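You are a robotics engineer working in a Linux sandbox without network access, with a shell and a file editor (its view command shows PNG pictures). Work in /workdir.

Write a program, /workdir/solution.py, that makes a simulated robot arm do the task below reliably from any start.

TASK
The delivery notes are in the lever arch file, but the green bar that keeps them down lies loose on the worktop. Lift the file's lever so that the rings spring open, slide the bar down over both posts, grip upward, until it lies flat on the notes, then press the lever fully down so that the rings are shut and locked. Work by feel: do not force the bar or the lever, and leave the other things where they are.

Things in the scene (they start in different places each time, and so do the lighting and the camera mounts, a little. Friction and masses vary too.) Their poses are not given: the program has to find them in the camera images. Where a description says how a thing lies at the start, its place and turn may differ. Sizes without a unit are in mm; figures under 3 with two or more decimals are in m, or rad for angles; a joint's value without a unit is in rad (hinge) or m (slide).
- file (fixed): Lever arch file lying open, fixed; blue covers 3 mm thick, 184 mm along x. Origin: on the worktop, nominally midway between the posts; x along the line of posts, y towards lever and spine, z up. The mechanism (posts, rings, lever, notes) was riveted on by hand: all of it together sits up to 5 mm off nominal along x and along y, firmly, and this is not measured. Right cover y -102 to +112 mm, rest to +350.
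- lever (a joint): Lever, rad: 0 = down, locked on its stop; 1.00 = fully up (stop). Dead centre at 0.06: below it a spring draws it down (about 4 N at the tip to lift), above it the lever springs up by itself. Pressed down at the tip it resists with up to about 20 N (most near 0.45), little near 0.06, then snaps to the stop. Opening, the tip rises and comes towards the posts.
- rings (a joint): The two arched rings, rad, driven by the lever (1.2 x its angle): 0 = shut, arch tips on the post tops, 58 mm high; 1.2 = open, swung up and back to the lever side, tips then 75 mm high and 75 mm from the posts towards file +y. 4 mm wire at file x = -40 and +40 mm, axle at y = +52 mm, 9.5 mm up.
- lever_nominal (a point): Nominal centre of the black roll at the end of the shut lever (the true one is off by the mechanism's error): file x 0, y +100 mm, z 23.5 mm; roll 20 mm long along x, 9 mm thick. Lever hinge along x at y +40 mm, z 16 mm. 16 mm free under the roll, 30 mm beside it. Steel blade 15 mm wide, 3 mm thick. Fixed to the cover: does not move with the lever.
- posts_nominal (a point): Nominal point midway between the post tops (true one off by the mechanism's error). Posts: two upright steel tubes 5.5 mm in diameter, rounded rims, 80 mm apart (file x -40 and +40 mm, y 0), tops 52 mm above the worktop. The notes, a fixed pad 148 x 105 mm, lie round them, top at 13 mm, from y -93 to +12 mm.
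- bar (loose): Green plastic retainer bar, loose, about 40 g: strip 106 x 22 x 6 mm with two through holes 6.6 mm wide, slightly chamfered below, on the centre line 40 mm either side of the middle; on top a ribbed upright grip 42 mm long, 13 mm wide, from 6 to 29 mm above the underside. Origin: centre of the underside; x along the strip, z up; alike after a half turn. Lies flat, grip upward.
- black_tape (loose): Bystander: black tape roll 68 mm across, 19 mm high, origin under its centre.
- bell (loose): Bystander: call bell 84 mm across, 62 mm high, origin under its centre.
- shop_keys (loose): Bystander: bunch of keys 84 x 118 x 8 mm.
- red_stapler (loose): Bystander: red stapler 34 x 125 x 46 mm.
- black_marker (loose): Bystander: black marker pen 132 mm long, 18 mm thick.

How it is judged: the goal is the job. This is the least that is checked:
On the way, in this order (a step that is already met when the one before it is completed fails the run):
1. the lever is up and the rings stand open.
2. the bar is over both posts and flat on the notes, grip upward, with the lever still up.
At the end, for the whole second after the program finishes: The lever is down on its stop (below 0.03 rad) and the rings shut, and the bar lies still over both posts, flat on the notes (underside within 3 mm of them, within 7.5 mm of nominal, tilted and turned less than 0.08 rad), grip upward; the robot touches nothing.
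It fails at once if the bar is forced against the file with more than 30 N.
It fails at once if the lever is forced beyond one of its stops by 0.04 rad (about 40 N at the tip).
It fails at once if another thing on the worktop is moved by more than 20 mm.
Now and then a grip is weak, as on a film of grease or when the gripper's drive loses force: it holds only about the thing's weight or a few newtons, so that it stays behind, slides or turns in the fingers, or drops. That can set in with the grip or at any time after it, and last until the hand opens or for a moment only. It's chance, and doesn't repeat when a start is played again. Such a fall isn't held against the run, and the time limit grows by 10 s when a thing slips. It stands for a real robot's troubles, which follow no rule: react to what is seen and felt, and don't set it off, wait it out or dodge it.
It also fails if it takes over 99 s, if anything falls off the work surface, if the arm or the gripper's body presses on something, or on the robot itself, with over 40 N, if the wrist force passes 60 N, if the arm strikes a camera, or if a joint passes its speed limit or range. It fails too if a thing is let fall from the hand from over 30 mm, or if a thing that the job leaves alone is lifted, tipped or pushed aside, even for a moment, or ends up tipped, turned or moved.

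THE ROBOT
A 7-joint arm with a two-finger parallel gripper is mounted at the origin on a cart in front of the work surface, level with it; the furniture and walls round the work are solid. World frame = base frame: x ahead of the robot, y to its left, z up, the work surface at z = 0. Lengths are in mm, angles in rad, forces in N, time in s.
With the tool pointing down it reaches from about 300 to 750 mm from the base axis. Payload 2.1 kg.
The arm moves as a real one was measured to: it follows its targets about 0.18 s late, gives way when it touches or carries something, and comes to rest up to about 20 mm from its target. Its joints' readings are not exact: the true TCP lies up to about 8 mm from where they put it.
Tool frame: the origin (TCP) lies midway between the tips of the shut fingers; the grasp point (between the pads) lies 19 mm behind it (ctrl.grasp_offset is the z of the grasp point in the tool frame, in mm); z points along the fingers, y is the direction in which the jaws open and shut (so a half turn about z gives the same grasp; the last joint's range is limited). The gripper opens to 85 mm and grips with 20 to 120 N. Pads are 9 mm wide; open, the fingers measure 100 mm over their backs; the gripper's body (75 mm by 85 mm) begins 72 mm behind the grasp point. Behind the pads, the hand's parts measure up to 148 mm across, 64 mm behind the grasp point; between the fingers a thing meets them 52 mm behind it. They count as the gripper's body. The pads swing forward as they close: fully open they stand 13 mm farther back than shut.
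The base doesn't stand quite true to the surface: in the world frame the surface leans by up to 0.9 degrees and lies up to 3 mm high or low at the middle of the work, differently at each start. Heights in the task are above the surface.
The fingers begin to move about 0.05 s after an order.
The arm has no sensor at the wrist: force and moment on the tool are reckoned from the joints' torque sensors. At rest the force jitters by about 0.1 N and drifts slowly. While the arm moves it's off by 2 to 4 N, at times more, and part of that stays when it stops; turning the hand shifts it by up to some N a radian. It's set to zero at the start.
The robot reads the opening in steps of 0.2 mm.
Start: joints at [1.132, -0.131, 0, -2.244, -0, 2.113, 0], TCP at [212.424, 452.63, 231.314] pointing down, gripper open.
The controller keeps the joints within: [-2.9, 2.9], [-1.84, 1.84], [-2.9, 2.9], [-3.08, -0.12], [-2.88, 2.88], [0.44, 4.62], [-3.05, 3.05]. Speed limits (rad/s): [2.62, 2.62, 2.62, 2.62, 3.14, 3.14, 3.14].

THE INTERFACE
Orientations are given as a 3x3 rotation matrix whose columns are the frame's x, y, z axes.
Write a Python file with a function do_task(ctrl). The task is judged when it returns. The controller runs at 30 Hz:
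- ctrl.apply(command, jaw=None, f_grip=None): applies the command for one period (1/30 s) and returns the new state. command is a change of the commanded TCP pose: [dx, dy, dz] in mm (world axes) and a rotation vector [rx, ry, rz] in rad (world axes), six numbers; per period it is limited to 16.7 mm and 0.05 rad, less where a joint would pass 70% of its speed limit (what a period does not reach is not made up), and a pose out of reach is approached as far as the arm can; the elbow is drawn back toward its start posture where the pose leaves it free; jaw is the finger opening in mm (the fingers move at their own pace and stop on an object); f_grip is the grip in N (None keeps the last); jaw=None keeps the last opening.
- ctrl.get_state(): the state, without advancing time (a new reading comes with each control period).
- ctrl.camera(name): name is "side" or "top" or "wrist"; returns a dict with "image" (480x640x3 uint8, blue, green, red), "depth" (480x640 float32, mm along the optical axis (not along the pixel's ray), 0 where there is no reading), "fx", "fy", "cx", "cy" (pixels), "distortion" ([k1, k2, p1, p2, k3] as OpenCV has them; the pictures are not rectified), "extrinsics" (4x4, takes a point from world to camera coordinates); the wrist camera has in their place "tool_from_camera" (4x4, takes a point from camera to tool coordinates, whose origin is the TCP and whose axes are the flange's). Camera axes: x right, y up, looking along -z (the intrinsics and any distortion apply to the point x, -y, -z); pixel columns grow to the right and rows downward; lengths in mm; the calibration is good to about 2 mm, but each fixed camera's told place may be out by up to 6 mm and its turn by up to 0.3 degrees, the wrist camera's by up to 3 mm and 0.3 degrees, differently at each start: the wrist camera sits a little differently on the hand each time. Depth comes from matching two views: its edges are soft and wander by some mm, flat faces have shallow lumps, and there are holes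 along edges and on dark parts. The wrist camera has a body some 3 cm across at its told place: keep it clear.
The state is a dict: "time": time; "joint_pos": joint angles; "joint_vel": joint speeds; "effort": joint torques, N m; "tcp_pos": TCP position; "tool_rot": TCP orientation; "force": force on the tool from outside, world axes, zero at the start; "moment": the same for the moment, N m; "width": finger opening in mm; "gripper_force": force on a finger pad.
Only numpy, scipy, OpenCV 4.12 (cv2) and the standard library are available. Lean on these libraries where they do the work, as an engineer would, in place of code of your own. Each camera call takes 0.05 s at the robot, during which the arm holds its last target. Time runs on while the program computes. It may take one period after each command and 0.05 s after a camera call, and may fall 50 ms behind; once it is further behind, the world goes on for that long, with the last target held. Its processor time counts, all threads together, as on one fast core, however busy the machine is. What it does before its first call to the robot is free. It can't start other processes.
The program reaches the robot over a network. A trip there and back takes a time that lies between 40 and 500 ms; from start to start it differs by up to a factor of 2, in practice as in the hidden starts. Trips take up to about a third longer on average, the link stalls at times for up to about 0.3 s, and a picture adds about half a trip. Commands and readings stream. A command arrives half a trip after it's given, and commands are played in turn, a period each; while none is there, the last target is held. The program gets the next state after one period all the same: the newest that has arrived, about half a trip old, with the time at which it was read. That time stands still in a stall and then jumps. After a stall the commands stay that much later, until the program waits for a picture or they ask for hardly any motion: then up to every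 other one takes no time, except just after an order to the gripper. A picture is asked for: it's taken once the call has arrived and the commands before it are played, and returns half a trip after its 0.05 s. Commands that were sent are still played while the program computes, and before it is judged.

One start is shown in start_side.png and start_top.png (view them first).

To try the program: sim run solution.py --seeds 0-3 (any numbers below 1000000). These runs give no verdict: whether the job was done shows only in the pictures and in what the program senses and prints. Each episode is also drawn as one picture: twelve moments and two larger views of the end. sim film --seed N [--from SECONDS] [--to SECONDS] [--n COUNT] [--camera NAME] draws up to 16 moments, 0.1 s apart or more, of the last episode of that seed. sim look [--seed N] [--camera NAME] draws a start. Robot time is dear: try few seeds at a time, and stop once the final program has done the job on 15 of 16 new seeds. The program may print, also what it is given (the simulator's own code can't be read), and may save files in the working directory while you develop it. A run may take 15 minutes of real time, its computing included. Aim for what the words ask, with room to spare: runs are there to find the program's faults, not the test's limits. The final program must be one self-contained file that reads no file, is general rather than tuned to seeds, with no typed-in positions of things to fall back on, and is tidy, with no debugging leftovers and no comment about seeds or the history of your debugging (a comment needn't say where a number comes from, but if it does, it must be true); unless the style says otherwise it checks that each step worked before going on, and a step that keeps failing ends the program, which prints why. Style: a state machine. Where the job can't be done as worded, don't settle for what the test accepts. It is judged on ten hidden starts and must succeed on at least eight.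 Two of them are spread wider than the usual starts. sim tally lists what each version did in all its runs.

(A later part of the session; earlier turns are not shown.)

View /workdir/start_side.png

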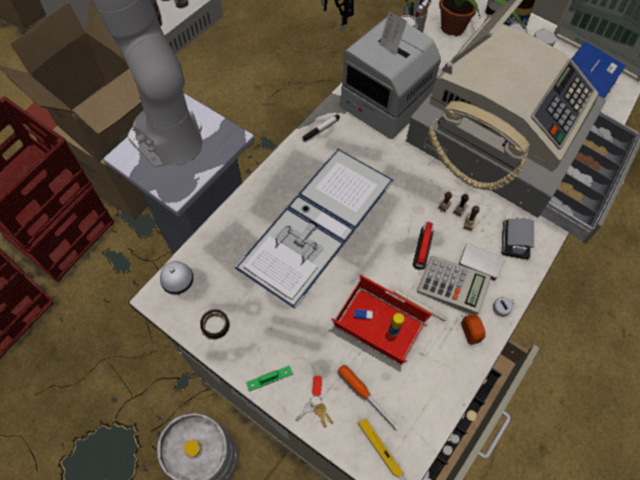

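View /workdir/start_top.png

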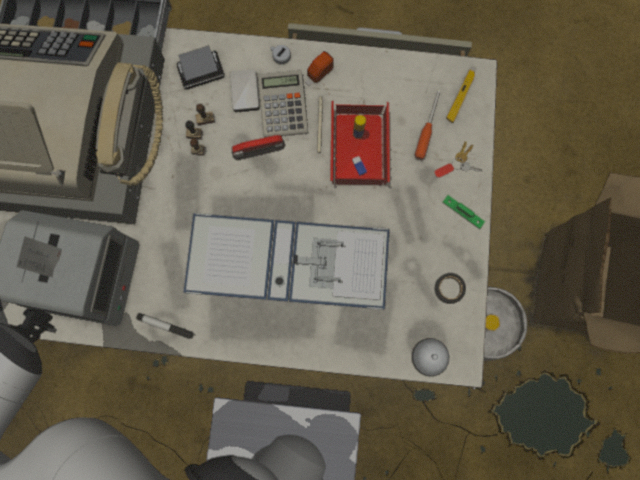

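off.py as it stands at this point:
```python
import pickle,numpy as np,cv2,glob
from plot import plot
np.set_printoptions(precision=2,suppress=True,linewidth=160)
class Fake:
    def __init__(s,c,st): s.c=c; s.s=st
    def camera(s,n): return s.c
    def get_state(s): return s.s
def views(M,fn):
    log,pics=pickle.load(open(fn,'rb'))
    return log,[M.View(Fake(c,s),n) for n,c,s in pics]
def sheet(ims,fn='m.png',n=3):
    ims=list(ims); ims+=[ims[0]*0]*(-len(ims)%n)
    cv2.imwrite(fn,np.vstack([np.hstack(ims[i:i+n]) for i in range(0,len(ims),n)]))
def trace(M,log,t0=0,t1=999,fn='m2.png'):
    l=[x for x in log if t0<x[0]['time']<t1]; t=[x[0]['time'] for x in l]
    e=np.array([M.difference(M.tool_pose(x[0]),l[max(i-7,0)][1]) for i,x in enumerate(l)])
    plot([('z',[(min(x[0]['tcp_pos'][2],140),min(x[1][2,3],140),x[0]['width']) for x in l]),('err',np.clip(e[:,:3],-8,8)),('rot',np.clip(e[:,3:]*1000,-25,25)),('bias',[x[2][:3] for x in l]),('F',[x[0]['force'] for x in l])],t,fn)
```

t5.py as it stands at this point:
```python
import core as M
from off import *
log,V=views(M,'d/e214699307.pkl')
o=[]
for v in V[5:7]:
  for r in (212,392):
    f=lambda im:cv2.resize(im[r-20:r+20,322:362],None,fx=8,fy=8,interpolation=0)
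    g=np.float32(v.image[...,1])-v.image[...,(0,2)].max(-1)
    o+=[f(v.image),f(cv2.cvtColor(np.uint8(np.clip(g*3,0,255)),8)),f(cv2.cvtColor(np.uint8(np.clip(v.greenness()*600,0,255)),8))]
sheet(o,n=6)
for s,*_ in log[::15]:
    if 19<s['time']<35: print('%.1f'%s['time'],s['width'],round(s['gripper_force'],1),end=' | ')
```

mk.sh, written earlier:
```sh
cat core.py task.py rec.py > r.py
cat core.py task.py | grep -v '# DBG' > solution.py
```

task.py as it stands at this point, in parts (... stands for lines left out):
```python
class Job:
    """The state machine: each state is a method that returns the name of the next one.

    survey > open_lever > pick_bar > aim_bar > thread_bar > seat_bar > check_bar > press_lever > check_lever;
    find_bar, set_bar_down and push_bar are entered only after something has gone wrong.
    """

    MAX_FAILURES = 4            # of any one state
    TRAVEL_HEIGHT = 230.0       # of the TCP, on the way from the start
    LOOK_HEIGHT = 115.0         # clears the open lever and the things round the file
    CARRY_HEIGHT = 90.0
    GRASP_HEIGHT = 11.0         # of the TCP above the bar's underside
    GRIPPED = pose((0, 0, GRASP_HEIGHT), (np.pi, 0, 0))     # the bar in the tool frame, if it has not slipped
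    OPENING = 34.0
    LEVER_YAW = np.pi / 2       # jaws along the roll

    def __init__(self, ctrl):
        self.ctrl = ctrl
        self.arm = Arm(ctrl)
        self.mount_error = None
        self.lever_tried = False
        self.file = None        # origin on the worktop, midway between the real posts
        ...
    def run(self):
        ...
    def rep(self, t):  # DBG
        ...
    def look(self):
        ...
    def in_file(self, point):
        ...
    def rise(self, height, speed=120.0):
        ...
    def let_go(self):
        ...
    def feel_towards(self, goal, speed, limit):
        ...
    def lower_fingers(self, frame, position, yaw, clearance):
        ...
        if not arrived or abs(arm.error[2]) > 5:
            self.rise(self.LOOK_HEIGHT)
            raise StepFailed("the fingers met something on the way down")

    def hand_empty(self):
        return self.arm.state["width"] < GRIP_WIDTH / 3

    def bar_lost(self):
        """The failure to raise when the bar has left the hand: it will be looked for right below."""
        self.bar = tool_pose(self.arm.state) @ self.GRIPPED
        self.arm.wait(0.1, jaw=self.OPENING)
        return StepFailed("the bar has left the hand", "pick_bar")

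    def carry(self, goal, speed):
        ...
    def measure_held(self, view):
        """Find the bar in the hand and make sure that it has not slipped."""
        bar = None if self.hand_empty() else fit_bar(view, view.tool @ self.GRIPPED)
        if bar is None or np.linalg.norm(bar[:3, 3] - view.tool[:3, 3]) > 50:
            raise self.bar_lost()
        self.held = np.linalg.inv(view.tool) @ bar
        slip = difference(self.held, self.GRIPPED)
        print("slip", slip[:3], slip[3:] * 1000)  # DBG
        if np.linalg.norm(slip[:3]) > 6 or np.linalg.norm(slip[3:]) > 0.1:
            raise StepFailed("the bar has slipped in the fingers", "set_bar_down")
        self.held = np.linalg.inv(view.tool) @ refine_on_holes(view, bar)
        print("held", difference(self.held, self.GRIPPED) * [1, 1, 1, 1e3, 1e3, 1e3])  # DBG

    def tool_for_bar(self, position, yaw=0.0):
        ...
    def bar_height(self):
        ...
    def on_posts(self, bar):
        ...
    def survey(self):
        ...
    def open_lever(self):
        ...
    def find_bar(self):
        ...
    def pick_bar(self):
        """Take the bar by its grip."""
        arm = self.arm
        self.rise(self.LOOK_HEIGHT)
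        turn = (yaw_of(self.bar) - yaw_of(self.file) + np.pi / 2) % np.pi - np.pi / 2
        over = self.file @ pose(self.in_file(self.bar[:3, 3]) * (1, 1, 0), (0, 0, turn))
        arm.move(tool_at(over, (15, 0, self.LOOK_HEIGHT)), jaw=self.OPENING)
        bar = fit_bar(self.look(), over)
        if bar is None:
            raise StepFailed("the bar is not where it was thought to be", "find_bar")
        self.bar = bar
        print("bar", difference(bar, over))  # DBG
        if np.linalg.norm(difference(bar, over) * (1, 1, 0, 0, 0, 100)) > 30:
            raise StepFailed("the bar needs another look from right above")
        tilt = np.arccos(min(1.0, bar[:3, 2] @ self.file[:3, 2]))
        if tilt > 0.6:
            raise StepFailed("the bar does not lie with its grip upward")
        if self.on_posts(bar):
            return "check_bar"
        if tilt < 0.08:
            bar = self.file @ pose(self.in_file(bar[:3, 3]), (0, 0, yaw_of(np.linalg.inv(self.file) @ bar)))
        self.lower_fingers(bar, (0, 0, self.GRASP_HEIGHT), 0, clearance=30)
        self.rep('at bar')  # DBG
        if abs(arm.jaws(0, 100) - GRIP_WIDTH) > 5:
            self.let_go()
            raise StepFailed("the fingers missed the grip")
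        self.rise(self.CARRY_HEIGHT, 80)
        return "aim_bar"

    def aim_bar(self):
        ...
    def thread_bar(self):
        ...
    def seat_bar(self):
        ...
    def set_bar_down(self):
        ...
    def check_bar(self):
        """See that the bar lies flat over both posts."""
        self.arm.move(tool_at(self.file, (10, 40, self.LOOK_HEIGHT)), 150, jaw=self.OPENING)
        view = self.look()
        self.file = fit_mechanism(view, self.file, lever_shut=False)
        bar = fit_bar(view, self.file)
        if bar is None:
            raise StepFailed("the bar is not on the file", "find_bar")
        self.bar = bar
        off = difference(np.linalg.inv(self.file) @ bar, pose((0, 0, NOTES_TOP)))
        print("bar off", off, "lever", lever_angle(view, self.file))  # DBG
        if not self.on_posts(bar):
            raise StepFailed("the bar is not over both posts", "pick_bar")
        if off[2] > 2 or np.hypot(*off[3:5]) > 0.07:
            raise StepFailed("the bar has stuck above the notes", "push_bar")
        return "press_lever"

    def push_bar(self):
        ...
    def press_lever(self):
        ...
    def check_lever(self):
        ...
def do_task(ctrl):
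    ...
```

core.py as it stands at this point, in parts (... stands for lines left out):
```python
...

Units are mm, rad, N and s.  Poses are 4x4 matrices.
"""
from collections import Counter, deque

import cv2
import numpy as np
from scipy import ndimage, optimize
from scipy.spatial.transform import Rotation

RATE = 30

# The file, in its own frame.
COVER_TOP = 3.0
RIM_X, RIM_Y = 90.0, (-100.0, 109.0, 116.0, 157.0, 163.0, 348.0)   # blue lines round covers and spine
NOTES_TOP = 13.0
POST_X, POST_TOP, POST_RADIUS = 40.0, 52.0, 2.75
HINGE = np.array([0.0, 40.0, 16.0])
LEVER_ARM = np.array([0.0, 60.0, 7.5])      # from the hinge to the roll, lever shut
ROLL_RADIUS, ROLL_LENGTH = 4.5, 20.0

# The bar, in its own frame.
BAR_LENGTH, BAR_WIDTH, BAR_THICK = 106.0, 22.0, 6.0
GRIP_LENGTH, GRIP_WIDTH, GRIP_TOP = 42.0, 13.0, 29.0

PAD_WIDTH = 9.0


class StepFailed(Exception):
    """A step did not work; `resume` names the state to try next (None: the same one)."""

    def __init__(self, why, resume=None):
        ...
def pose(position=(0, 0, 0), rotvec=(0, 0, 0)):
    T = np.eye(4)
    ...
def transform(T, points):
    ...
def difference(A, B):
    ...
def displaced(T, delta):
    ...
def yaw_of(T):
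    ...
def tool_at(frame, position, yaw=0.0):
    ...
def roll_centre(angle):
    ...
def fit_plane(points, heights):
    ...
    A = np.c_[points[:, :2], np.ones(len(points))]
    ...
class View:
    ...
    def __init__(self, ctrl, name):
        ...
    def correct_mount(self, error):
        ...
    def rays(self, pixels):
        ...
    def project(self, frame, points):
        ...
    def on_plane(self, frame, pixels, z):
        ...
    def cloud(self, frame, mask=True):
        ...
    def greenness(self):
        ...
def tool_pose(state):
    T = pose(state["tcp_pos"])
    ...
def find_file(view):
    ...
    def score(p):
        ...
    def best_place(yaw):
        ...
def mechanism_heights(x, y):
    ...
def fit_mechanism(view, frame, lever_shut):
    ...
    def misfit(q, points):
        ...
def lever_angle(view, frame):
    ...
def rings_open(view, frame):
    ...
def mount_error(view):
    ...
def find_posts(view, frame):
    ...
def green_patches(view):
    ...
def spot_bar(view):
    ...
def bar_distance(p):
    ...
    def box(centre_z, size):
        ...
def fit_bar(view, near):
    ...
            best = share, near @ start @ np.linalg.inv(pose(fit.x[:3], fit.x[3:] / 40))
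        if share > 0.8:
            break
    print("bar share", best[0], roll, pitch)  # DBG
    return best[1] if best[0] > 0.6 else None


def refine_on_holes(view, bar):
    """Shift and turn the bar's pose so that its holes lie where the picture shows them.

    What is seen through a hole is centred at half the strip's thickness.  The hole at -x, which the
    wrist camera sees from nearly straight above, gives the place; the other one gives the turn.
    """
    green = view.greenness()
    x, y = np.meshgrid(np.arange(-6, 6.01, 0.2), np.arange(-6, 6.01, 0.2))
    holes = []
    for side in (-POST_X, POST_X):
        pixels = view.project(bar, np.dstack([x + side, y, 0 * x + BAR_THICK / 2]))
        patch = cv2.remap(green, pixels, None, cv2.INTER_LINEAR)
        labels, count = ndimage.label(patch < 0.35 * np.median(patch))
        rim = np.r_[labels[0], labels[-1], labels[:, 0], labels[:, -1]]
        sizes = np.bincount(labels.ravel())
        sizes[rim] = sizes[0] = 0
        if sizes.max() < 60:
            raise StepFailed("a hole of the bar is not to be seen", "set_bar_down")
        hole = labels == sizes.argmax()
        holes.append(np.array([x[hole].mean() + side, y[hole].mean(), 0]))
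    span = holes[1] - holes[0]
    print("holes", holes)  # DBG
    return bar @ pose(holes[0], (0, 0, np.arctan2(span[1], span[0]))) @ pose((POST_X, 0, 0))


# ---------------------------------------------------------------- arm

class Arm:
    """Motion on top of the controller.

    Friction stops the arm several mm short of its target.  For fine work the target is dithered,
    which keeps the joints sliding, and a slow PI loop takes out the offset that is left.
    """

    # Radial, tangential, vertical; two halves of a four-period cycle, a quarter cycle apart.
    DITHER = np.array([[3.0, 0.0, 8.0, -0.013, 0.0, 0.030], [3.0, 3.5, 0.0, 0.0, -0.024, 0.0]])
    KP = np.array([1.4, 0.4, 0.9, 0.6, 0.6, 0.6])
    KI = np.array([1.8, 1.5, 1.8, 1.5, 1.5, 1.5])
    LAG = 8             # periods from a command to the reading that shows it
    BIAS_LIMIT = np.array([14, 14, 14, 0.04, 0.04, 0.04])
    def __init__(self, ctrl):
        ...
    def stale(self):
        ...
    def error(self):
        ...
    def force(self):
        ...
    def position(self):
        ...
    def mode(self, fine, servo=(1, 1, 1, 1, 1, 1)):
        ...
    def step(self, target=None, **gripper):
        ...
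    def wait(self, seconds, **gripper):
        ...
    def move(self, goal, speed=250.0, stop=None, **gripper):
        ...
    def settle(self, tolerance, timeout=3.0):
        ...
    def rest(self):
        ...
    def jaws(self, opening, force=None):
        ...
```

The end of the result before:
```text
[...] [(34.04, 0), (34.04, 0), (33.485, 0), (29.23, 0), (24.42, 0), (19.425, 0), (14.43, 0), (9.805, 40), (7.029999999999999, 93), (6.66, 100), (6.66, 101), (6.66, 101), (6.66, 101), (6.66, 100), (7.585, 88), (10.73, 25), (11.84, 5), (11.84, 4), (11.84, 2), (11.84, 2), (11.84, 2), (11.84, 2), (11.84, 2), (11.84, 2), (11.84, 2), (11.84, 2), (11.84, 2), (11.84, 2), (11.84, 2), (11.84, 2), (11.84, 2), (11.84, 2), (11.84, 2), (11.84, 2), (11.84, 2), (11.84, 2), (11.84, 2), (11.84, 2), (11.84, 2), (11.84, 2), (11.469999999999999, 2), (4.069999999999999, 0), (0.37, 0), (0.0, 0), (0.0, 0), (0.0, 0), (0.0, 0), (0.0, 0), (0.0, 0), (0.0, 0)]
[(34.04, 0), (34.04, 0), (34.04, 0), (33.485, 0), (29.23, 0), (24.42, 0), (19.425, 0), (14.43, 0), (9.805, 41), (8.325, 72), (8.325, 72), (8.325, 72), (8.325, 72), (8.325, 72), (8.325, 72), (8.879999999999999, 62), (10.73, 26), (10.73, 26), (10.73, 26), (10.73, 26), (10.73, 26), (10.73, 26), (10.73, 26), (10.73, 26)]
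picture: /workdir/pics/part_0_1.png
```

```bash
cd /workdir; python3 - <<'E'
s=open('task.py').read()
s=s.replace('''        if abs(arm.jaws(0, 100) - GRIP_WIDTH) > 5:
            self.let_go()
            raise StepFailed("the fingers missed the grip")
        self.rise(self.CARRY_HEIGHT, 80)
''','''        if not GRIP_WIDTH / 3 < arm.jaws(0, self.GRIP_FORCE) < GRIP_WIDTH + 2:
            self.let_go()
            raise StepFailed("the fingers missed the grip")
        gripped_at = arm.target
        lift = self.CARRY_HEIGHT - self.in_file(gripped_at[:3, 3])[2]
        if not arm.move(pose(lift * self.file[:3, 2]) @ gripped_at, 80, stop=self.grip_weak):
            if not self.hand_empty():
                self.feel_towards(gripped_at, 60, 8)
            self.let_go()
            raise StepFailed("the grip has gone weak")
''').replace('''    OPENING = 34.0
''','''    OPENING = 34.0
    GRIP_FORCE = 70.0
''').replace('''    def bar_lost(self):''','''    def grip_weak(self):
        return self.arm.state["gripper_force"] < self.GRIP_FORCE / 2

    def bar_lost(self):''').replace("MAX_FAILURES = 4","MAX_FAILURES = 5").replace("GRASP_HEIGHT = 11.0","GRASP_HEIGHT = 10.0")
s=s.replace('''            raise StepFailed("the bar has slipped in the fingers", "set_bar_down")
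''','''            raise StepFailed("the bar has slipped in the fingers", "set_bar_down")
        if self.grip_weak():
            raise StepFailed("the grip has gone weak", "set_bar_down")
''')
open('task.py','w').write(s)
E
sh mk.sh; sim run r.py --seeds 0,1,3,4
```

```text
seed 0: ran (88.73 s, 0.59 s of it while the program computed)
  peaks (forces smoothed over 0.04 s; joint_speed as a share of its limit): {'wrist_N': 19.41, 'joint_speed': 0.39}
  printed:
      [survey] t0.0 e [0. 0. 0.] [0. 0. 0.] F [0. 0. 0.] w 85.5 g 0 at None
      [open_lever] t1.8 e [ 14.5 -16.4   3.8] [-20.  -9.  37.] F [-1.4  0.3 -1.9] w 34.0 g 0 at [-42.6 143.2 226.2]
    mount [ 1.23 -1.22  0.  ]
      [at roll] t7.0 e [ 0.3 -0.6 -0.5] [-1.  2.  2.] F [-2.6  1.9 -1.1] w 34.0 g 0 at [ -0.4 100.5  17. ]
      [lifted] t9.2 e [-0.2 -4.   5.8] [-9. -6. 13.] F [-6.2 -0.2  1.6] w 16.3 g 61 at [-0.4 94.7 34.5]
    lever 1.0117903620462307
      [pick_bar] t11.1 e [-1.3 -3.9  0.9] [-18.   8.   5.] F [-2.5  0.9  0.4] w 34.0 g 0 at [  0.8  94.2 114. ]
    bar share 0.8631840796019901 0 0
    bar [ 0.97 -8.58 -4.54  0.    0.01 -0.01]
      [at bar] t18.0 e [-0.1 -0.2 -0.5] [ 2.  2. -2.] F [ 2.1 -6.5 -2.4] w 34.0 g 0 at [ 232.  -199.9    5.9]
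      [aim_bar] t19.6 e [-3.7 -0.7  9.2] [-2. 14. -3.] F [ 4.2 -5.  -0.8] w 8.1 g 72 at [ 235.4 -198.9   65. ]
    bar share 0.8523002421307506 0 0
    slip [-0.25 -0.4   0.88] [  2.01  -8.41 -11.92]
    22.4 s, aim_bar: a hole of the bar is not to be seen
      [set_bar_down] t22.4 e [ 0.1 -0.4 -0.8] [-0.  1.  1.] F [ 3.3 -2.4 -1.3] w 8.1 g 72 at [ 51.8 -23.7  74.8]
      [pick_bar] t27.9 e [-3.8  0.  38.3] [-1. -1.  1.] F [ 2.1 -3.8 -0.8] w 34.0 g 0 at [  3.4 -50.   60.2]
    bar share 0.8655256723716381 0 0
    bar [ 2.4  -2.85 11.55 -0.01  0.01  0.01]
      [at bar] t33.6 e [-0.2  0.4  0. ] [1. 2. 1.] F [ 3.2 -3.1  0.3] w 34.0 g 0 at [  3.2 -52.9  21.5]
      [aim_bar] t35.1 e [-2.5  0.1 30.4] [-1. -0. -0.] F [ 4.1 -3.4 -2. ] w 8.3 g 72 at [  4.9 -52.4  41.1]
    bar share 0.8609112709832134 0 0
    slip [-0.8  -0.52 -0.06] [-10.76  -8.4  -15.67]
    37.6 s, aim_bar: a hole of the bar is not to be seen
      [set_bar_down] t37.6 e [1.1 0.6 0.1] [ 0. -3. -1.] F [ 4.1 -5.3  0.1] w 8.3 g 72 at [ 51.  -24.7  74. ]
      [pick_bar] t43.2 e [-1.6 -3.2  8.7] [-7.  8.  3.] F [ 3.6 -4.1 -0.2] w 34.0 g 0 at [  1.8 -47.3  89.6]
    bar share 0.8756218905472637 0 0
    bar [ 0.33 -4.17 11.93 -0.    0.01 -0.03]
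      [at bar] t48.0 e [ 0.9  0.  -0.6] [ 1. -0.  2.] F [ 4.2 -4.  -0.3] w 34.0 g 0 at [  0.2 -54.2  22.5]
      [aim_bar] t49.4 e [-1.8 -0.3 15.4] [-1. -0.  1.] F [ 4.3 -3.9 -0.5] w 8.1 g 71 at [  2.6 -53.6  56.2]
    bar share 0.8536585365853658 0 0
    slip [0.26 0.12 1.32] [ -1.9  -10.32 -19.14]
    51.8 s, aim_bar: a hole of the bar is not to be seen
      [set_bar_down] t51.8 e [2.6 0.1 0.9] [-1. -4.  3.] F [ 4.2 -4.2 -1.4] w 8.1 g 71 at [ 49.5 -24.5  73.2]
      [pick_bar] t57.4 e [-1.2 -2.  11.9] [-5.  4.  7.] F [ 3.  -3.5 -0.3] w 34.0 g 0 at [  0.4 -47.8  85.8]
    bar share 0.843520782396088 0 0
    bar [ 1.66 -3.01 11.93 -0.    0.01 -0.06]
      [at bar] t61.6 e [ 0.9  0.1 -0.3] [0. 1. 3.] F [ 3.9 -4.9 -0.6] w 34.0 g 0 at [  1.3 -53.   22.2]
      [aim_bar] t63.0 e [-0.3 -0.5 19.9] [-2. -1.  2.] F [ 2.8 -3.3 -1.4] w 8.3 g 71 at [  2.2 -52.3  51.7]
    bar share 0.8599033816425121 0 0
    slip [0.27 0.23 0.93] [-8.07 -7.64 -5.37]
    holes [array([-39.94,  -0.64,   0.  ]), array([40.28,  0.54,  0.  ])]
    held [  0.32   0.29   0.93  -8.01  -7.7  -19.99]
    posts [array([-39.99,  -1.52,  51.5 ]), array([39.98, -1.37, 51.5 ])] 79.96192830012957
      [thread_bar] t64.8 e [-0.9  0.4  0.2] [-0. -1.  1.] F [ 3.2 -4.2  0.1] w 8.3 g 71 at [ 51.5 -23.6  75.5]
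    bar share 0.8533653846153846 0 0
    slip [0.16 0.15 0.81] [-12.17  -6.25 -14.95]
    holes [array([-39.85,  -0.35,   0.  ]), array([40.29,  0.03,  0.  ])]
    held [  0.31   0.3    0.81 -12.16  -6.28 -19.62]
      [hover] t69.1 e [ 0.2  0.  -0.3] [ 0. -0.  2.] F [ 3.1 -4.2 -1.1] w 8.3 g 71 at [-0.5  0.2 67.1]
    blocked 0.0
      [seat_bar] t71.5 e [ 0.3 -0.  -2.8] [-0. -0. -1.] F [ 3.3 -4.7 -0.4] w 8.3 g 71 at [-0.6  0.1 54.7]
      [seated 13.4] t74.2 e [ 0.2 -0.8 -4.6] [-0.  2.  1.] F [ 1.  -3.8  4.4] w 8.3 g 72 at [-0.6  0.9 24.2]
      [check_bar] t76.1 e [-5.4 -1.  13.8] [-3.  3. -2.] F [ 2.5 -4.  -0.1] w 34.0 g 0 at [ 4.7  2.  83.2]
    bar share 0.8455882352941176 0 0
    bar off [ 0.21 -0.9  -0.09 -0.01  0.   -0.02] lever 1.006501144970605
      [press_lever] t77.0 e [ 0.5 -3.5 -0.5] [-11.  16. -17.] F [ 1.5 -3.5 -0.9] w 34.0 g 0 at [  9.8  43.8 114. ]
      [pressed 10.3] t84.7 e [  1.   -4.4 -14.7] [-0.  3.  1.] F [ 2.8 -1.9  6.8] w 3.0 g 6 at [ -1.5 100.9  26.5]
      [check_lever] t85.9 e [ 3.3 -0.  50.2] [  9. -20.   7.] F [ 2.8 -4.4 -2. ] w 3.0 g 0 at [-3.8 97.8 48.3]
    lever -0.008693013755094667 False
    86.8 s: the bar is on the notes and the lever is locked.
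    d/e215071558.pkl
seed 1: ran (43.29 s, 0.56 s of it while the program computed)
  peaks (forces smoothed over 0.04 s; joint_speed as a share of its limit): {'wrist_N': 19.68, 'joint_speed': 0.42}
  printed:
      [survey] t0.0 e [0. 0. 0.] [0. 0. 0.] F [0. 0. 0.] w 85.5 g 0 at None
      [open_lever] t2.0 e [12.9 -9.2  1.4] [-31.  -4.  30.] F [1.9 1.4 0.8] w 34.0 g 0 at [-24.7 140.2 228.6]
    mount [1.14 1.78 0.  ]
      [at roll] t7.0 e [ 0.4 -0.5 -0.2] [-1.  1. -2.] F [2.  3.4 0.3] w 34.0 g 0 at [ -0.3 100.5  16.7]
      [lifted] t9.2 e [ 0.5 -3.4  4. ] [-11.   4.   6.] F [0.3 0.9 4.5] w 16.3 g 62 at [-0.2 94.3 35.7]
    lever 1.0024737411595368
      [pick_bar] t11.2 e [-1.7 -3.6  1.1] [-18.  10.  -4.] F [ 3.3  2.4 -0.4] w 34.0 g 0 at [  2.   93.8 114. ]
    bar share 0.8457943925233645 0 0
    bar [  5.29 -16.02  -3.05  -0.03   0.01  -0.01]
      [at bar] t17.9 e [ 0.1 -0.4 -1. ] [ 2.  3. -1.] F [-4.2  2.6  0.3] w 34.0 g 0 at [  69.5 -212.2    7.8]
      [aim_bar] t19.5 e [-3.1 -1.1  6.5] [-2. 15. -1.] F [-2.6  0.2 -1.1] w 8.3 g 72 at [  72.7 -211.7   68.1]
    bar share 0.8765133171912833 0 0
    slip [ 1.14 -1.09  0.91] [ -2.75  -9.12 -23.21]
    holes [array([-40.04,   0.12,   0.  ]), array([40.25, -2.47,  0.  ])]
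    held [ 1.11  0.08  0.91 -2.89 -9.08  9.03]
    posts [array([-40.  ,  -1.21,  51.5 ]), array([39.95, -1.64, 51.5 ])] 79.95493538853806
      [thread_bar] t21.9 e [ 0.2 -0.1 -0.3] [-0.  1.  3.] F [-2.6  0.5  0.1] w 8.3 g 72 at [ 50.4 -24.1  76.2]
    bar share 0.8677884615384616 0 0
    slip [ 1.06 -0.61  0.87] [-0.32 -8.23 -4.84]
    holes [array([-39.87,  -0.08,   0.  ]), array([40.28, -1.27,  0.  ])]
    held [ 1.19  0.07  0.87 -0.38 -8.23 10.06]
      [hover] t25.2 e [0.3 0.2 0.1] [-0.  1. -1.] F [-1.7  1.5 -0.5] w 8.3 g 72 at [-1.6 -0.1 66.8]
    blocked 0.0
      [seat_bar] t27.6 e [ 0.3 -0.1 -3.2] [-0.  0. -0.] F [-2.9  0.1 -1.4] w 8.3 g 72 at [-1.6  0.2 54.7]
      [seated 13.9] t30.2 e [ 0.3 -0.7 -4.1] [ 0.  0. -1.] F [-3.1  0.8  2.4] w 8.3 g 73 at [-1.5  0.7 24.7]
      [check_bar] t32.0 e [-3.9  3.4  7.7] [7. 4. 1.] F [-3.5  1.9 -0.2] w 34.0 g 0 at [ 2.4 -3.6 89.4]
    bar share 0.8333333333333334 0 0
    bar off [ 0.52 -0.93 -0.12  0.01 -0.    0.01] lever 1.010815557709957
      [press_lever] t32.9 e [-2.8 -0.3  2.2] [  6.  10. -19.] F [-4.3  0.2  0.4] w 34.0 g 0 at [ 13.8  40.3 111.6]
      [pressed 16.3] t39.8 e [ 1.3 -3.3 -8.9] [-1. -8.  0.] F [-7.   4.  10.9] w 3.0 g 7 at [ -1.1 100.   26.6]
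      [check_lever] t40.8 e [-6.3  3.1  8.2] [9. 4. 5.] F [-2.4  1.3 -0.3] w 3.0 g 0 at [ 6.1 94.5 89.4]
    lever 0.0014749474903904825 False
    41.7 s: the bar is on the notes and the lever is locked.
    d/e215008138.pkl
seed 3: ran (44.04 s, 0.55 s of it while the program computed)
  peaks (forces smoothed over 0.04 s; joint_speed as a share of its limit): {'wrist_N': 17.82, 'joint_speed': 0.44}
  printed:
      [survey] t0.0 e [0. 0. 0.] [0. 0. 0.] F [0. 0. 0.] w 85.5 g 0 at None
      [open_lever] t2.0 e [ 14.3 -10.4   1.2] [-30.  -3.  30.] F [-0.  -2.1 -2.4] w 34.0 g 0 at [-31.2 139.8 228.8]
    mount [-0.28 -0.44  0.  ]
      [at roll] t7.0 e [ 0.3 -0.4 -0.4] [-1.  2. -3.] F [-1.4  0.4  0. ] w 34.0 g 0 at [ -0.3 100.4  16.9]
      [lifted] t9.3 e [ 0.2 -3.   3.9] [-11.  -2.   5.] F [-4.1 -0.7  1.8] w 16.1 g 62 at [-0.3 93.7 36.4]
    lever 0.9998964465220037
      [pick_bar] t11.2 e [-1.8 -3.4  0.8] [-18.  10.  -7.] F [-0.7 -0.6 -1.8] w 34.0 g 0 at [  1.8  93.6 114.1]
    bar share 0.8408551068883611 0 0
    bar [ 1.07 -4.28 -3.63 -0.01 -0.   -0.03]
      [at bar] t17.0 e [ 0.  -0.5 -0.6] [ 0.  1. -1.] F [-2.6 -0.9 -2. ] w 34.0 g 0 at [ 164.9 -227.2    6.9]
      [aim_bar] t18.5 e [-4.  -0.   7.3] [-2. 12. -0.] F [ 1.1 -2.7 -2.6] w 8.1 g 72 at [ 168.7 -227.6   67. ]
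    bar share 0.8710462287104623 0 0
    slip [1.47 0.37 0.91] [  3.63 -12.29   5.45]
    holes [array([-40.04,  -0.05,   0.  ]), array([40.13,  0.5 ,  0.  ])]
    held [  1.43   0.15   0.91   3.67 -12.28  -1.41]
    posts [array([-39.96,  -1.5 ,  51.5 ]), array([39.85, -1.73, 51.5 ])] 79.8148889886264
      [thread_bar] t21.8 e [-0.3  0.2 -0.3] [ 1.  3. -1.] F [ 0.2 -2.5 -1.7] w 8.1 g 72 at [ 50.8 -24.5  76.1]
    bar share 0.8810679611650486 0 0
    slip [1.47 0.5  0.88] [ 10.45 -14.82  -0.82]
    holes [array([-40.05,   0.35,   0.  ]), array([40.05,  0.43,  0.  ])]
    held [  1.42   0.11   0.87  10.46 -14.81  -1.88]
      [hover] t25.0 e [-0.1  0.1  0.2] [ 1.  2. -1.] F [ 0.2 -1.1 -2.5] w 8.1 g 72 at [-1.5  0.1 66.6]
    blocked 0.0
      [seat_bar] t27.4 e [ 0.5 -0.2 -2.9] [ 0. -0.  2.] F [ 0.3 -2.6 -2.6] w 8.1 g 72 at [-2.   0.4 54.8]
      [seated 13.5] t30.0 e [ 0.4 -0.5 -4.1] [-0.  1. -1.] F [ 0.7 -1.1  2.4] w 8.1 g 73 at [-1.9  0.7 24.3]
      [check_bar] t31.9 e [-5.3  1.8  9.3] [3. 5. 0.] F [ 0.1 -3.  -1.3] w 34.0 g 0 at [ 3.5 -1.4 87.6]
    bar share 0.8325123152709359 0 0
    bar off [ 0.45 -1.   -0.11  0.02 -0.    0.  ] lever 1.0100188180125285
      [press_lever] t32.8 e [ 0.3  2.  -0.7] [ 11.  14. -23.] F [-1.6 -3.1 -2.1] w 34.0 g 0 at [ 10.6  38.2 114.4]
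      [pressed 15.8] t40.5 e [ 0.7 -3.2 -8.5] [-1. -7.  1.] F [-4.3 -0.6  6.9] w 3.0 g 8 at [ -0.5 100.1  25.8]
      [check_lever] t41.5 e [-6.8  1.8  9. ] [7. 3. 5.] F [ 0.4 -1.9 -2.6] w 3.0 g 0 at [ 6.6 96.3 89.3]
    lever -0.003916825814629599 False
    42.5 s: the bar is on the notes and the lever is locked.
    d/e215010389.pkl
seed 4: ran (45.61 s, 0.58 s of it while the program computed)
  peaks (forces smoothed over 0.04 s; joint_speed as a share of its limit): {'wrist_N': 21.64, 'joint_speed': 0.37}
  printed:
      [survey] t0.0 e [0. 0. 0.] [0. 0. 0.] F [0. 0. 0.] w 85.5 g 0 at None
      [open_lever] t2.2 e [ 22.2 -10.4  -1. ] [-16.   1.  26.] F [ 1.9 -0.2  0.2] w 34.0 g 0 at [-46.  129.3 231. ]
    mount [-0.83 -0.33  0.  ]
      [at roll] t8.0 e [-0.1 -0.  -1.8] [-0.  4. -2.] F [ 3.7  1.6 -1.1] w 34.0 g 0 at [  0.1 100.   18.3]
      [lifted] t10.7 e [-0.5 -4.4  7.1] [-10.  -1.  12.] F [-0.9  0.8  2.5] w 16.5 g 63 at [-0.  93.8 36.8]
    lever 1.0016673658579809
      [pick_bar] t12.7 e [-4.1 -3.   0.7] [-13.  13.   6.] F [2.2 1.8 0.3] w 34.0 g 0 at [  3.7  92.6 114.3]
    bar share 0.8631840796019901 0 0
    bar [ 9.   -9.54 -2.87 -0.01  0.01  0.  ]
      [at bar] t20.2 e [ 0.2 -0.2 -1. ] [2. 1. 1.] F [1.9 6.  0. ] w 34.0 g 0 at [ 101.9 -193.     8. ]
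      [aim_bar] t21.8 e [-3.1 -0.6  8.6] [-1. 12.  2.] F [2.5 5.7 1.7] w 8.7 g 70 at [ 105.2 -192.2   65.9]
    bar share 0.8728606356968215 0 0
    slip [-0.24  0.43  0.83] [-1.18 -2.62  0.52]
    holes [array([-40.1,   0.5,   0. ]), array([40.45,  0.21,  0.  ])]
    held [-0.34  0.07  0.83 -1.18 -2.62  4.24]
    posts [array([-39.74,  -1.54,  51.5 ]), array([40.41, -1.71, 51.5 ])] 80.15523409319024
      [thread_bar] t24.2 e [ 0.3 -0.2 -1.1] [-0.  0.  2.] F [0.1 3.1 0.4] w 8.7 g 70 at [ 49.7 -23.4  76.7]
    bar share 0.8823529411764706 0 0
    slip [-0.36  0.07  0.79] [-2.49 -0.68 13.98]
    holes [array([-39.94,  -0.39,   0.  ]), array([40.54,  0.37,  0.  ])]
    held [-0.3   0.09  0.79 -2.49 -0.69  4.57]
      [hover] t27.6 e [-0.  -0.2 -0.1] [-1.  1.  1.] F [2.3 5.2 1.3] w 8.7 g 70 at [ 0.3  0.3 66.9]
    blocked 0.0
      [seat_bar] t30.1 e [ 0.1 -0.1 -3. ] [-0. -0. -0.] F [ 0.6  3.6 -1.7] w 8.7 g 70 at [ 0.2  0.1 54.6]
      [seated 13.7] t32.8 e [-0.1 -1.  -5.5] [ 0.  1. -3.] F [-1.5  4.7  3.5] w 8.7 g 71 at [ 0.3  0.9 24.5]
      [check_bar] t34.6 e [-4.6  2.8 16.1] [ 6.  7. -0.] F [ 1.1  3.7 -0.5] w 34.0 g 0 at [ 5.2 -1.8 81. ]
    bar share 0.8610421836228288 0 0
    bar off [ 0.95 -0.98  0.08 -0.02  0.   -0.  ] lever 1.0084056100988414
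      [press_lever] t35.5 e [ 0.9 -2.1 -1.6] [  3.  14. -22.] F [ 1.4  3.  -0.4] w 34.0 g 0 at [ 10.   42.3 115.3]
      [pressed 11.5] t41.7 e [ -1.2  -5.6 -16.6] [-4.  3. -7.] F [-2.3  4.6 13.4] w 3.0 g 7 at [  0.6 101.   29.6]
      [check_lever] t42.9 e [-4.   0.6 38.2] [ 2.  4. -1.] F [ 3.1  3.4 -0.1] w 3.0 g 0 at [ 3.9 98.5 60.5]
    lever -0.00034653214650441633 False
    43.8 s: the bar is on the notes and the lever is locked.
    d/e215012644.pkl
seed 0 drawn, picture: /workdir/pics/film_17_0.png
seed 1 drawn, picture: /workdir/pics/film_17_1.png
seed 3 drawn, picture: /workdir/pics/film_17_3.png
seed 4 drawn, picture: /workdir/pics/film_17_4.png
4 run
```

```bash
cd /workdir; cat > t5.py <<'E'
import core as M
from off import *
log,V=views(M,'d/e215071558.pkl')
o=[]
for v in (V[4],V[6],V[10]):
  for r in (212,392):
    f=lambda im:cv2.resize(im[r-20:r+20,322:362],None,fx=8,fy=8,interpolation=0)
    o+=[f(v.image),f(cv2.cvtColor(np.uint8(np.clip(v.greenness()*600,0,255)),8))]
sheet(o,n=4); trace(M,log,63)
E
python3 t5.py
```

View /workdir/m.png

View /workdir/m2.png

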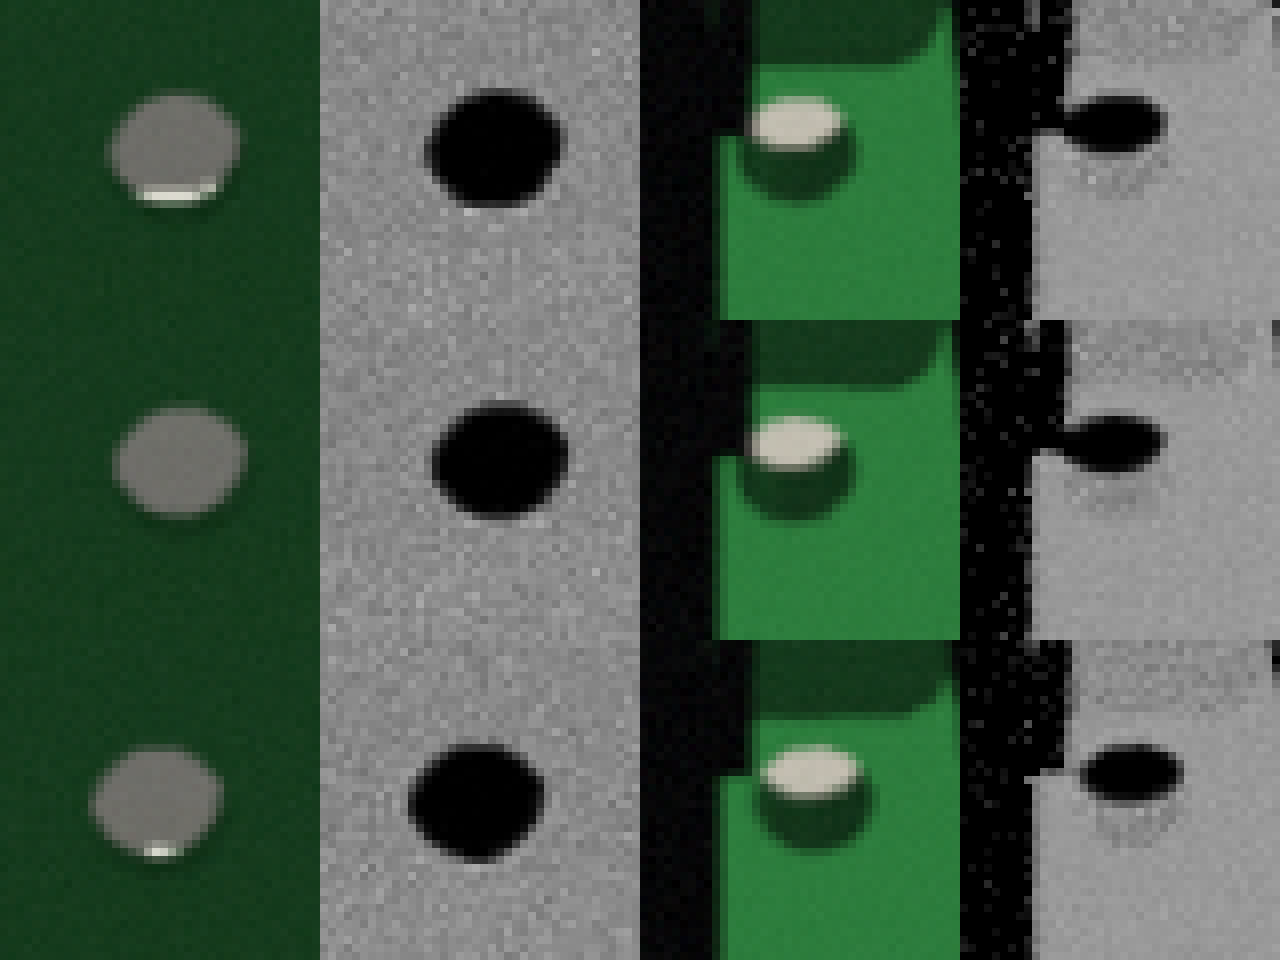

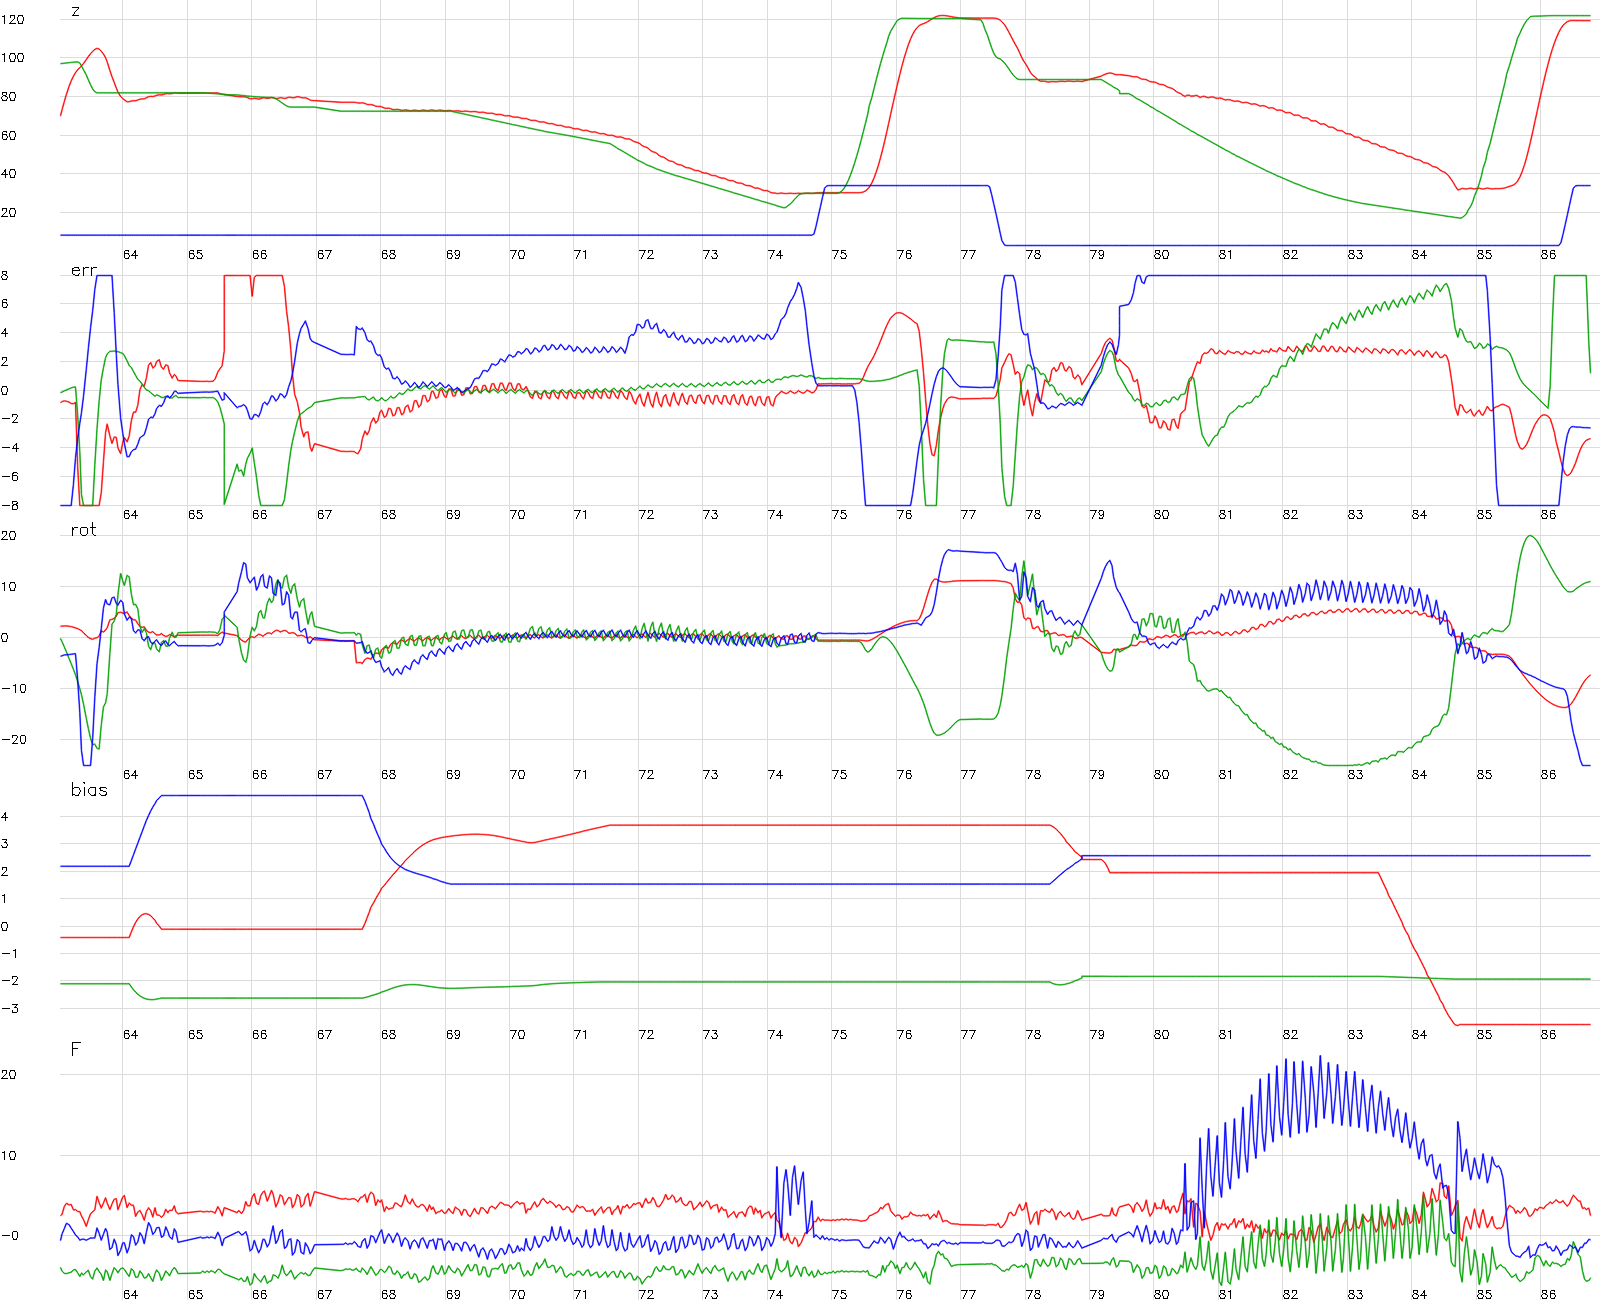

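```bash
cd /workdir; python3 - <<'E'
s=open('core.py').read()
a=s.index('def refine_on_holes'); b=s.index('# ---------------------------------------------------------------- arm')
s=s[:a]+'''def refine_on_holes(view, bar):
    """Shift and turn the held bar's pose so that its holes lie where the picture shows them.

    The hole at -x, which the wrist camera sees from nearly straight above, gives the place; the other
    one gives the turn.  A black finger pad may hide part of that one, so black pixels are left out.
    """
    green = view.greenness()
    visible = cv2.erode(view.image.max(-1), np.ones((3, 3))) > 14
    shifts = np.mgrid[-3:3.1:0.5, -3:3.1:0.5].reshape(2, -1).T
    holes = []
    for x in (-POST_X, POST_X):
        centre = np.rint(view.project(bar, (x, 0, BAR_THICK / 2))).astype(int)
        pixels = centre + np.mgrid[-16:17, -16:17].reshape(2, -1).T
        pixels = pixels[visible[pixels[:, 1], pixels[:, 0]]]
        shown = green[pixels[:, 1], pixels[:, 0]]
        solid = np.clip(shown / max(np.percentile(shown, 70), 0.1), 0, 1)
        rims = [view.on_plane(bar, pixels, z)[:, :2] - (x, 0) for z in (HOLE_CHAMFER, BAR_THICK)]

        def misfit(shift):
            radius = np.max([np.linalg.norm(rim - shift, axis=1) for rim in rims], 0)
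            return special.expit((radius - HOLE_RADIUS) / 0.12) - solid

        shift = optimize.least_squares(misfit, min(shifts, key=lambda s: np.sum(misfit(s) ** 2)), xtol=1e-3).x
        inside = misfit(shift) + solid < 0.1
        if inside.sum() < 15 or solid[inside].mean() > 0.3:
            raise StepFailed("a hole of the bar is not to be seen", "set_bar_down")
        holes.append(np.r_[shift + (x, 0), 0])
    span = holes[1] - holes[0]
    print("holes", holes)  # DBG
    return bar @ pose(holes[0], (0, 0, np.arctan2(span[1], span[0]))) @ pose((POST_X, 0, 0))


'''+s[b:]
s=s.replace("ndimage, optimize","ndimage, optimize, special").replace('''GRIP_TOP = 42.0, 13.0, 29.0
''','''GRIP_TOP = 42.0, 13.0, 29.0
HOLE_RADIUS, HOLE_CHAMFER = 3.3, 0.7
''')
open('core.py','w').write(s)
s=open('task.py').read()
s=s.replace('''        self.file = fit_mechanism(view, self.file, lever_shut=False)
        bar = fit_bar''','''        bar = fit_bar''')
open('task.py','w').write(s)
E
cat > t6.py <<'E'
import core as M,time
from off import *
G=M.pose((0,0,10),(np.pi,0,0))
for f,I in (('d/e215071558.pkl',(4,6,8,10,11)),('d/e215008138.pkl',(4,5)),('d/e215010389.pkl',(4,5)),('d/e215012644.pkl',(4,5))):
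  log,V=views(M,f)
  for i in I:
    v=V[i]; b=M.fit_bar(v,v.tool@G); t=time.time(); b=M.refine_on_holes(v,b); print(M.difference(np.linalg.inv(v.tool)@b,G)*[1,1,1,1e3,1e3,1e3],time.time()-t)
E
python3 t6.py | grep -v share
```

```text
holes [array([-40.1,  -0.1,   0. ]), array([39.98, -1.24,  0.  ])]
[ 0.89 -0.95  0.88  1.95 -8.42  2.28] 0.035218000411987305
holes [array([-40.14,   0.11,   0.  ]), array([39.87, -1.64,  0.  ])]
[  0.3   -0.97  -0.07 -10.85  -8.29   6.22] 0.035398006439208984
holes [array([-40.03,   0.48,   0.  ]), array([40.08, -0.8 ,  0.  ])]
[  1.46  -0.94   1.32  -1.99 -10.31  -3.12] 0.03392744064331055
holes [array([-39.98,  -0.66,   0.  ]), array([40.07,  0.5 ,  0.  ])]
[  1.52  -0.91   0.93  -8.01  -7.7  -19.77] 0.03479743003845215
holes [array([-39.88,  -0.35,   0.  ]), array([40.06,  0.01,  0.  ])]
[  1.51  -0.91   0.81 -12.16  -6.27 -19.43] 0.03621339797973633
holes [array([-40.06,   0.13,   0.  ]), array([39.97, -2.45,  0.  ])]
[ 2.22  1.85  0.91 -2.89 -9.08  9.08] 0.035544633865356445
holes [array([-39.91,  -0.08,   0.  ]), array([40.02, -1.24,  0.  ])]
[ 2.29  1.84  0.87 -0.38 -8.23  9.68] 0.037734270095825195
holes [array([-40.09,  -0.07,   0.  ]), array([39.91,  0.5 ,  0.  ])]
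[  1.1   -0.29   0.91   3.67 -12.28  -1.63] 0.033064842224121094
holes [array([-40.09,   0.33,   0.  ]), array([39.82,  0.45,  0.  ])]
[  1.09  -0.33   0.87  10.46 -14.81  -2.32] 0.03223609924316406
holes [array([-40.12,   0.51,   0.  ]), array([40.27,  0.22,  0.  ])]
[-1.19 -0.26  0.83 -1.18 -2.62  4.13] 0.03237628936767578
holes [array([-39.96,  -0.38,   0.  ]), array([40.33,  0.36,  0.  ])]
[-1.14 -0.24  0.79 -2.49 -0.69  4.68] 0.032998085021972656
```

```bash
cd /workdir; sh mk.sh; sim run r.py --seeds 10-17 > o1.txt; grep -E "^seed.*ran|^seed.*fail|peaks|[0-9] s[,:] |Giving|blocked|pkl|Error|pressed|seated|hover" o1.txt | cut -c1-170
```

```text
seed 10: ran (45.0 s, 0.57 s of it while the program computed)
  peaks (forces smoothed over 0.04 s; joint_speed as a share of its limit): {'wrist_N': 19.82, 'joint_speed': 0.51}
      [hover] t24.5 e [-0.  -0.1  0.6] [-2.  0.  2.] F [ 0.3  0.8 -0.3] w 8.5 g 71 at [-1.7  0.1 66.2]
    blocked 1.3333333333333341
      [seated 13.7] t32.2 e [ 1.3 -0.7 -6.7] [ 0. -1.  1.] F [1.4 2.3 3.7] w 8.5 g 72 at [-3.2  0.5 24.5]
      [pressed 15.9] t41.3 e [  3.   -3.7 -12.8] [-2. -5. -2.] F [-5.4  0.6 11.7] w 3.0 g 3 at [-3.4 99.1 30.2]
    43.3 s: the bar is on the notes and the lever is locked.
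    d/e215197750.pkl
seed 11: ran (47.49 s, 0.64 s of it while the program computed)
  peaks (forces smoothed over 0.04 s; joint_speed as a share of its limit): {'wrist_N': 20.47, 'joint_speed': 0.38}
      [hover] t27.4 e [ 0.  -0.1  0.5] [-0.  1.  0.] F [-0.6 -0.6  0.5] w 7.8 g 75 at [ 2.6  0.1 70.7]
    blocked 0.0
      [seated 13.5] t34.9 e [ 0.6 -0.6 -6.3] [ 0.  2. -2.] F [-2.6  0.6  5.4] w 7.8 g 75 at [ 2.1  0.4 28.7]
      [pressed 14.2] t43.8 e [  1.9  -5.5 -12.9] [-4. -2. -5.] F [-6.4  0.5 12.9] w 3.0 g 4 at [ -2.4 101.   28.7]
    45.8 s: the bar is on the notes and the lever is locked.
    d/e215203372.pkl
seed 12: ran (45.96 s, 0.48 s of it while the program computed)
  peaks (forces smoothed over 0.04 s; joint_speed as a share of its limit): {'wrist_N': 16.28, 'joint_speed': 0.57}
      [hover] t24.1 e [-0.2  0.2  0.1] [ 0.  1. -0.] F [ 0.3  2.  -2.4] w 8.1 g 71 at [-1.  -0.3 67.1]
    blocked 0.0
      [seated 13.4] t32.1 e [ 0.8 -0.8 -5.7] [ 0.  2. -3.] F [-2.5  1.9  4.6] w 8.1 g 72 at [-1.9  0.5 24.6]
      [pressed 14.6] t42.3 e [ 0.8 -2.9 -9.8] [ 0. -7.  3.] F [-9.3  4.3 10.9] w 3.0 g 6 at [-0.8 99.6 25.9]
    44.3 s: the bar is on the notes and the lever is locked.
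    d/e215201164.pkl
seed 13: ran (46.34 s, 0.54 s of it while the program computed)
  peaks (forces smoothed over 0.04 s; joint_speed as a share of its limit): {'wrist_N': 17.03, 'joint_speed': 0.51}
      [hover] t25.0 e [-0.1 -0.3  0.2] [-1.  1.  0.] F [ 2.1  2.6 -1.9] w 8.1 g 72 at [-2.   0.3 66.8]
    blocked 0.0
      [seated 13.7] t32.7 e [ 1.  -0.6 -3.8] [0. 0. 1.] F [5.4 2.5 4. ] w 8.1 g 73 at [-3.2  0.4 24.7]
      [pressed 13.7] t42.6 e [  2.2  -4.4 -11.5] [ -0. -10.   1.] F [0.9 4.4 8.8] w 3.0 g 9 at [ -2.5 100.5  26.6]
    44.6 s: the bar is on the notes and the lever is locked.
    d/e215201545.pkl
seed 14: ran (44.63 s, 0.46 s of it while the program computed)
  peaks (forces smoothed over 0.04 s; joint_speed as a share of its limit): {'wrist_N': 19.81, 'joint_speed': 0.44}
      [hover] t26.7 e [-0.1 -0.2  0. ] [-2.  0. -3.] F [ 0.4  0.4 -1.2] w 8.3 g 72 at [-0.9  0.2 67. ]
    blocked 0.0
      [seated 13.6] t31.7 e [ 0.7 -0.7 -4. ] [-0.  0.  1.] F [0.4 2.3 2.3] w 8.3 g 73 at [-1.6  0.6 24.6]
      [pressed 15.8] t41.0 e [ 1.5 -4.7 -9.9] [ 0. -7.  2.] F [-1.8  4.1  9.6] w 3.0 g 8 at [ -1.1 101.1  27.3]
    43.0 s: the bar is on the notes and the lever is locked.
    d/e215267082.pkl
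seed 15: ran (45.94 s, 0.42 s of it while the program computed)
  peaks (forces smoothed over 0.04 s; joint_speed as a share of its limit): {'wrist_N': 17.49, 'joint_speed': 0.38}
      [hover] t26.9 e [-0.3 -0.   0.3] [ 1. -0.  3.] F [ 0.9 -0.5  0.4] w 8.1 g 71 at [-0.5  0.6 66.7]
    blocked 0.0
      [seated 14.3] t32.2 e [ 1.1 -0.7 -4.8] [-0. -0. -5.] F [0.4 0.2 5. ] w 8.1 g 73 at [-1.8  1.1 25.3]
      [pressed 13.3] t42.4 e [  1.6  -4.8 -11.3] [ 1. -9.  2.] F [-2.9 -0.1 11.4] w 3.0 g 8 at [ -2.1 101.4  26.1]
    44.4 s: the bar is on the notes and the lever is locked.
    d/e215273953.pkl
seed 16: ran (44.22 s, 0.52 s of it while the program computed)
  peaks (forces smoothed over 0.04 s; joint_speed as a share of its limit): {'wrist_N': 18.11, 'joint_speed': 0.4}
      [hover] t25.0 e [-0.  -0.1  0.5] [-2.  2.  2.] F [-2.8  0.8  0.2] w 8.3 g 72 at [ 0.9  0.2 65.9]
    blocked 0.0
      [seated 13.7] t30.1 e [ 0.3 -0.7 -4.8] [-0.  1. -1.] F [-5.5  0.2  4.3] w 8.3 g 73 at [ 0.7  0.7 24. ]
      [pressed 12.0] t40.4 e [  1.8  -4.9 -13.2] [ 1. -9.  2.] F [-5.1  4.  11.1] w 3.0 g 7 at [ -1.9 101.   26.8]
    42.4 s: the bar is on the notes and the lever is locked.
    d/e215271188.pkl
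seed 17: ran (46.93 s, 0.53 s of it while the program computed)
  peaks (forces smoothed over 0.04 s; joint_speed as a share of its limit): {'wrist_N': 17.08, 'joint_speed': 0.4}
      [hover] t27.5 e [ 0.  -0.1  0. ] [-2.  0. -2.] F [ 3.5 -0.4  0.4] w 8.1 g 71 at [-0.6  0.1 67. ]
    blocked 0.0
      [seated 13.3] t32.8 e [ 0.5 -0.5 -4.9] [0. 1. 2.] F [ 1.3 -1.   5.4] w 8.1 g 73 at [-1.   0.6 24.3]
      [pressed 13.0] t43.3 e [  1.   -4.7 -10.7] [ 0. -8.  2.] F [-1.2  2.4 11.2] w 3.0 g 7 at [ -1.2 101.6  25.2]
    45.3 s: the bar is on the notes and the lever is locked.
    d/e215275003.pkl
```

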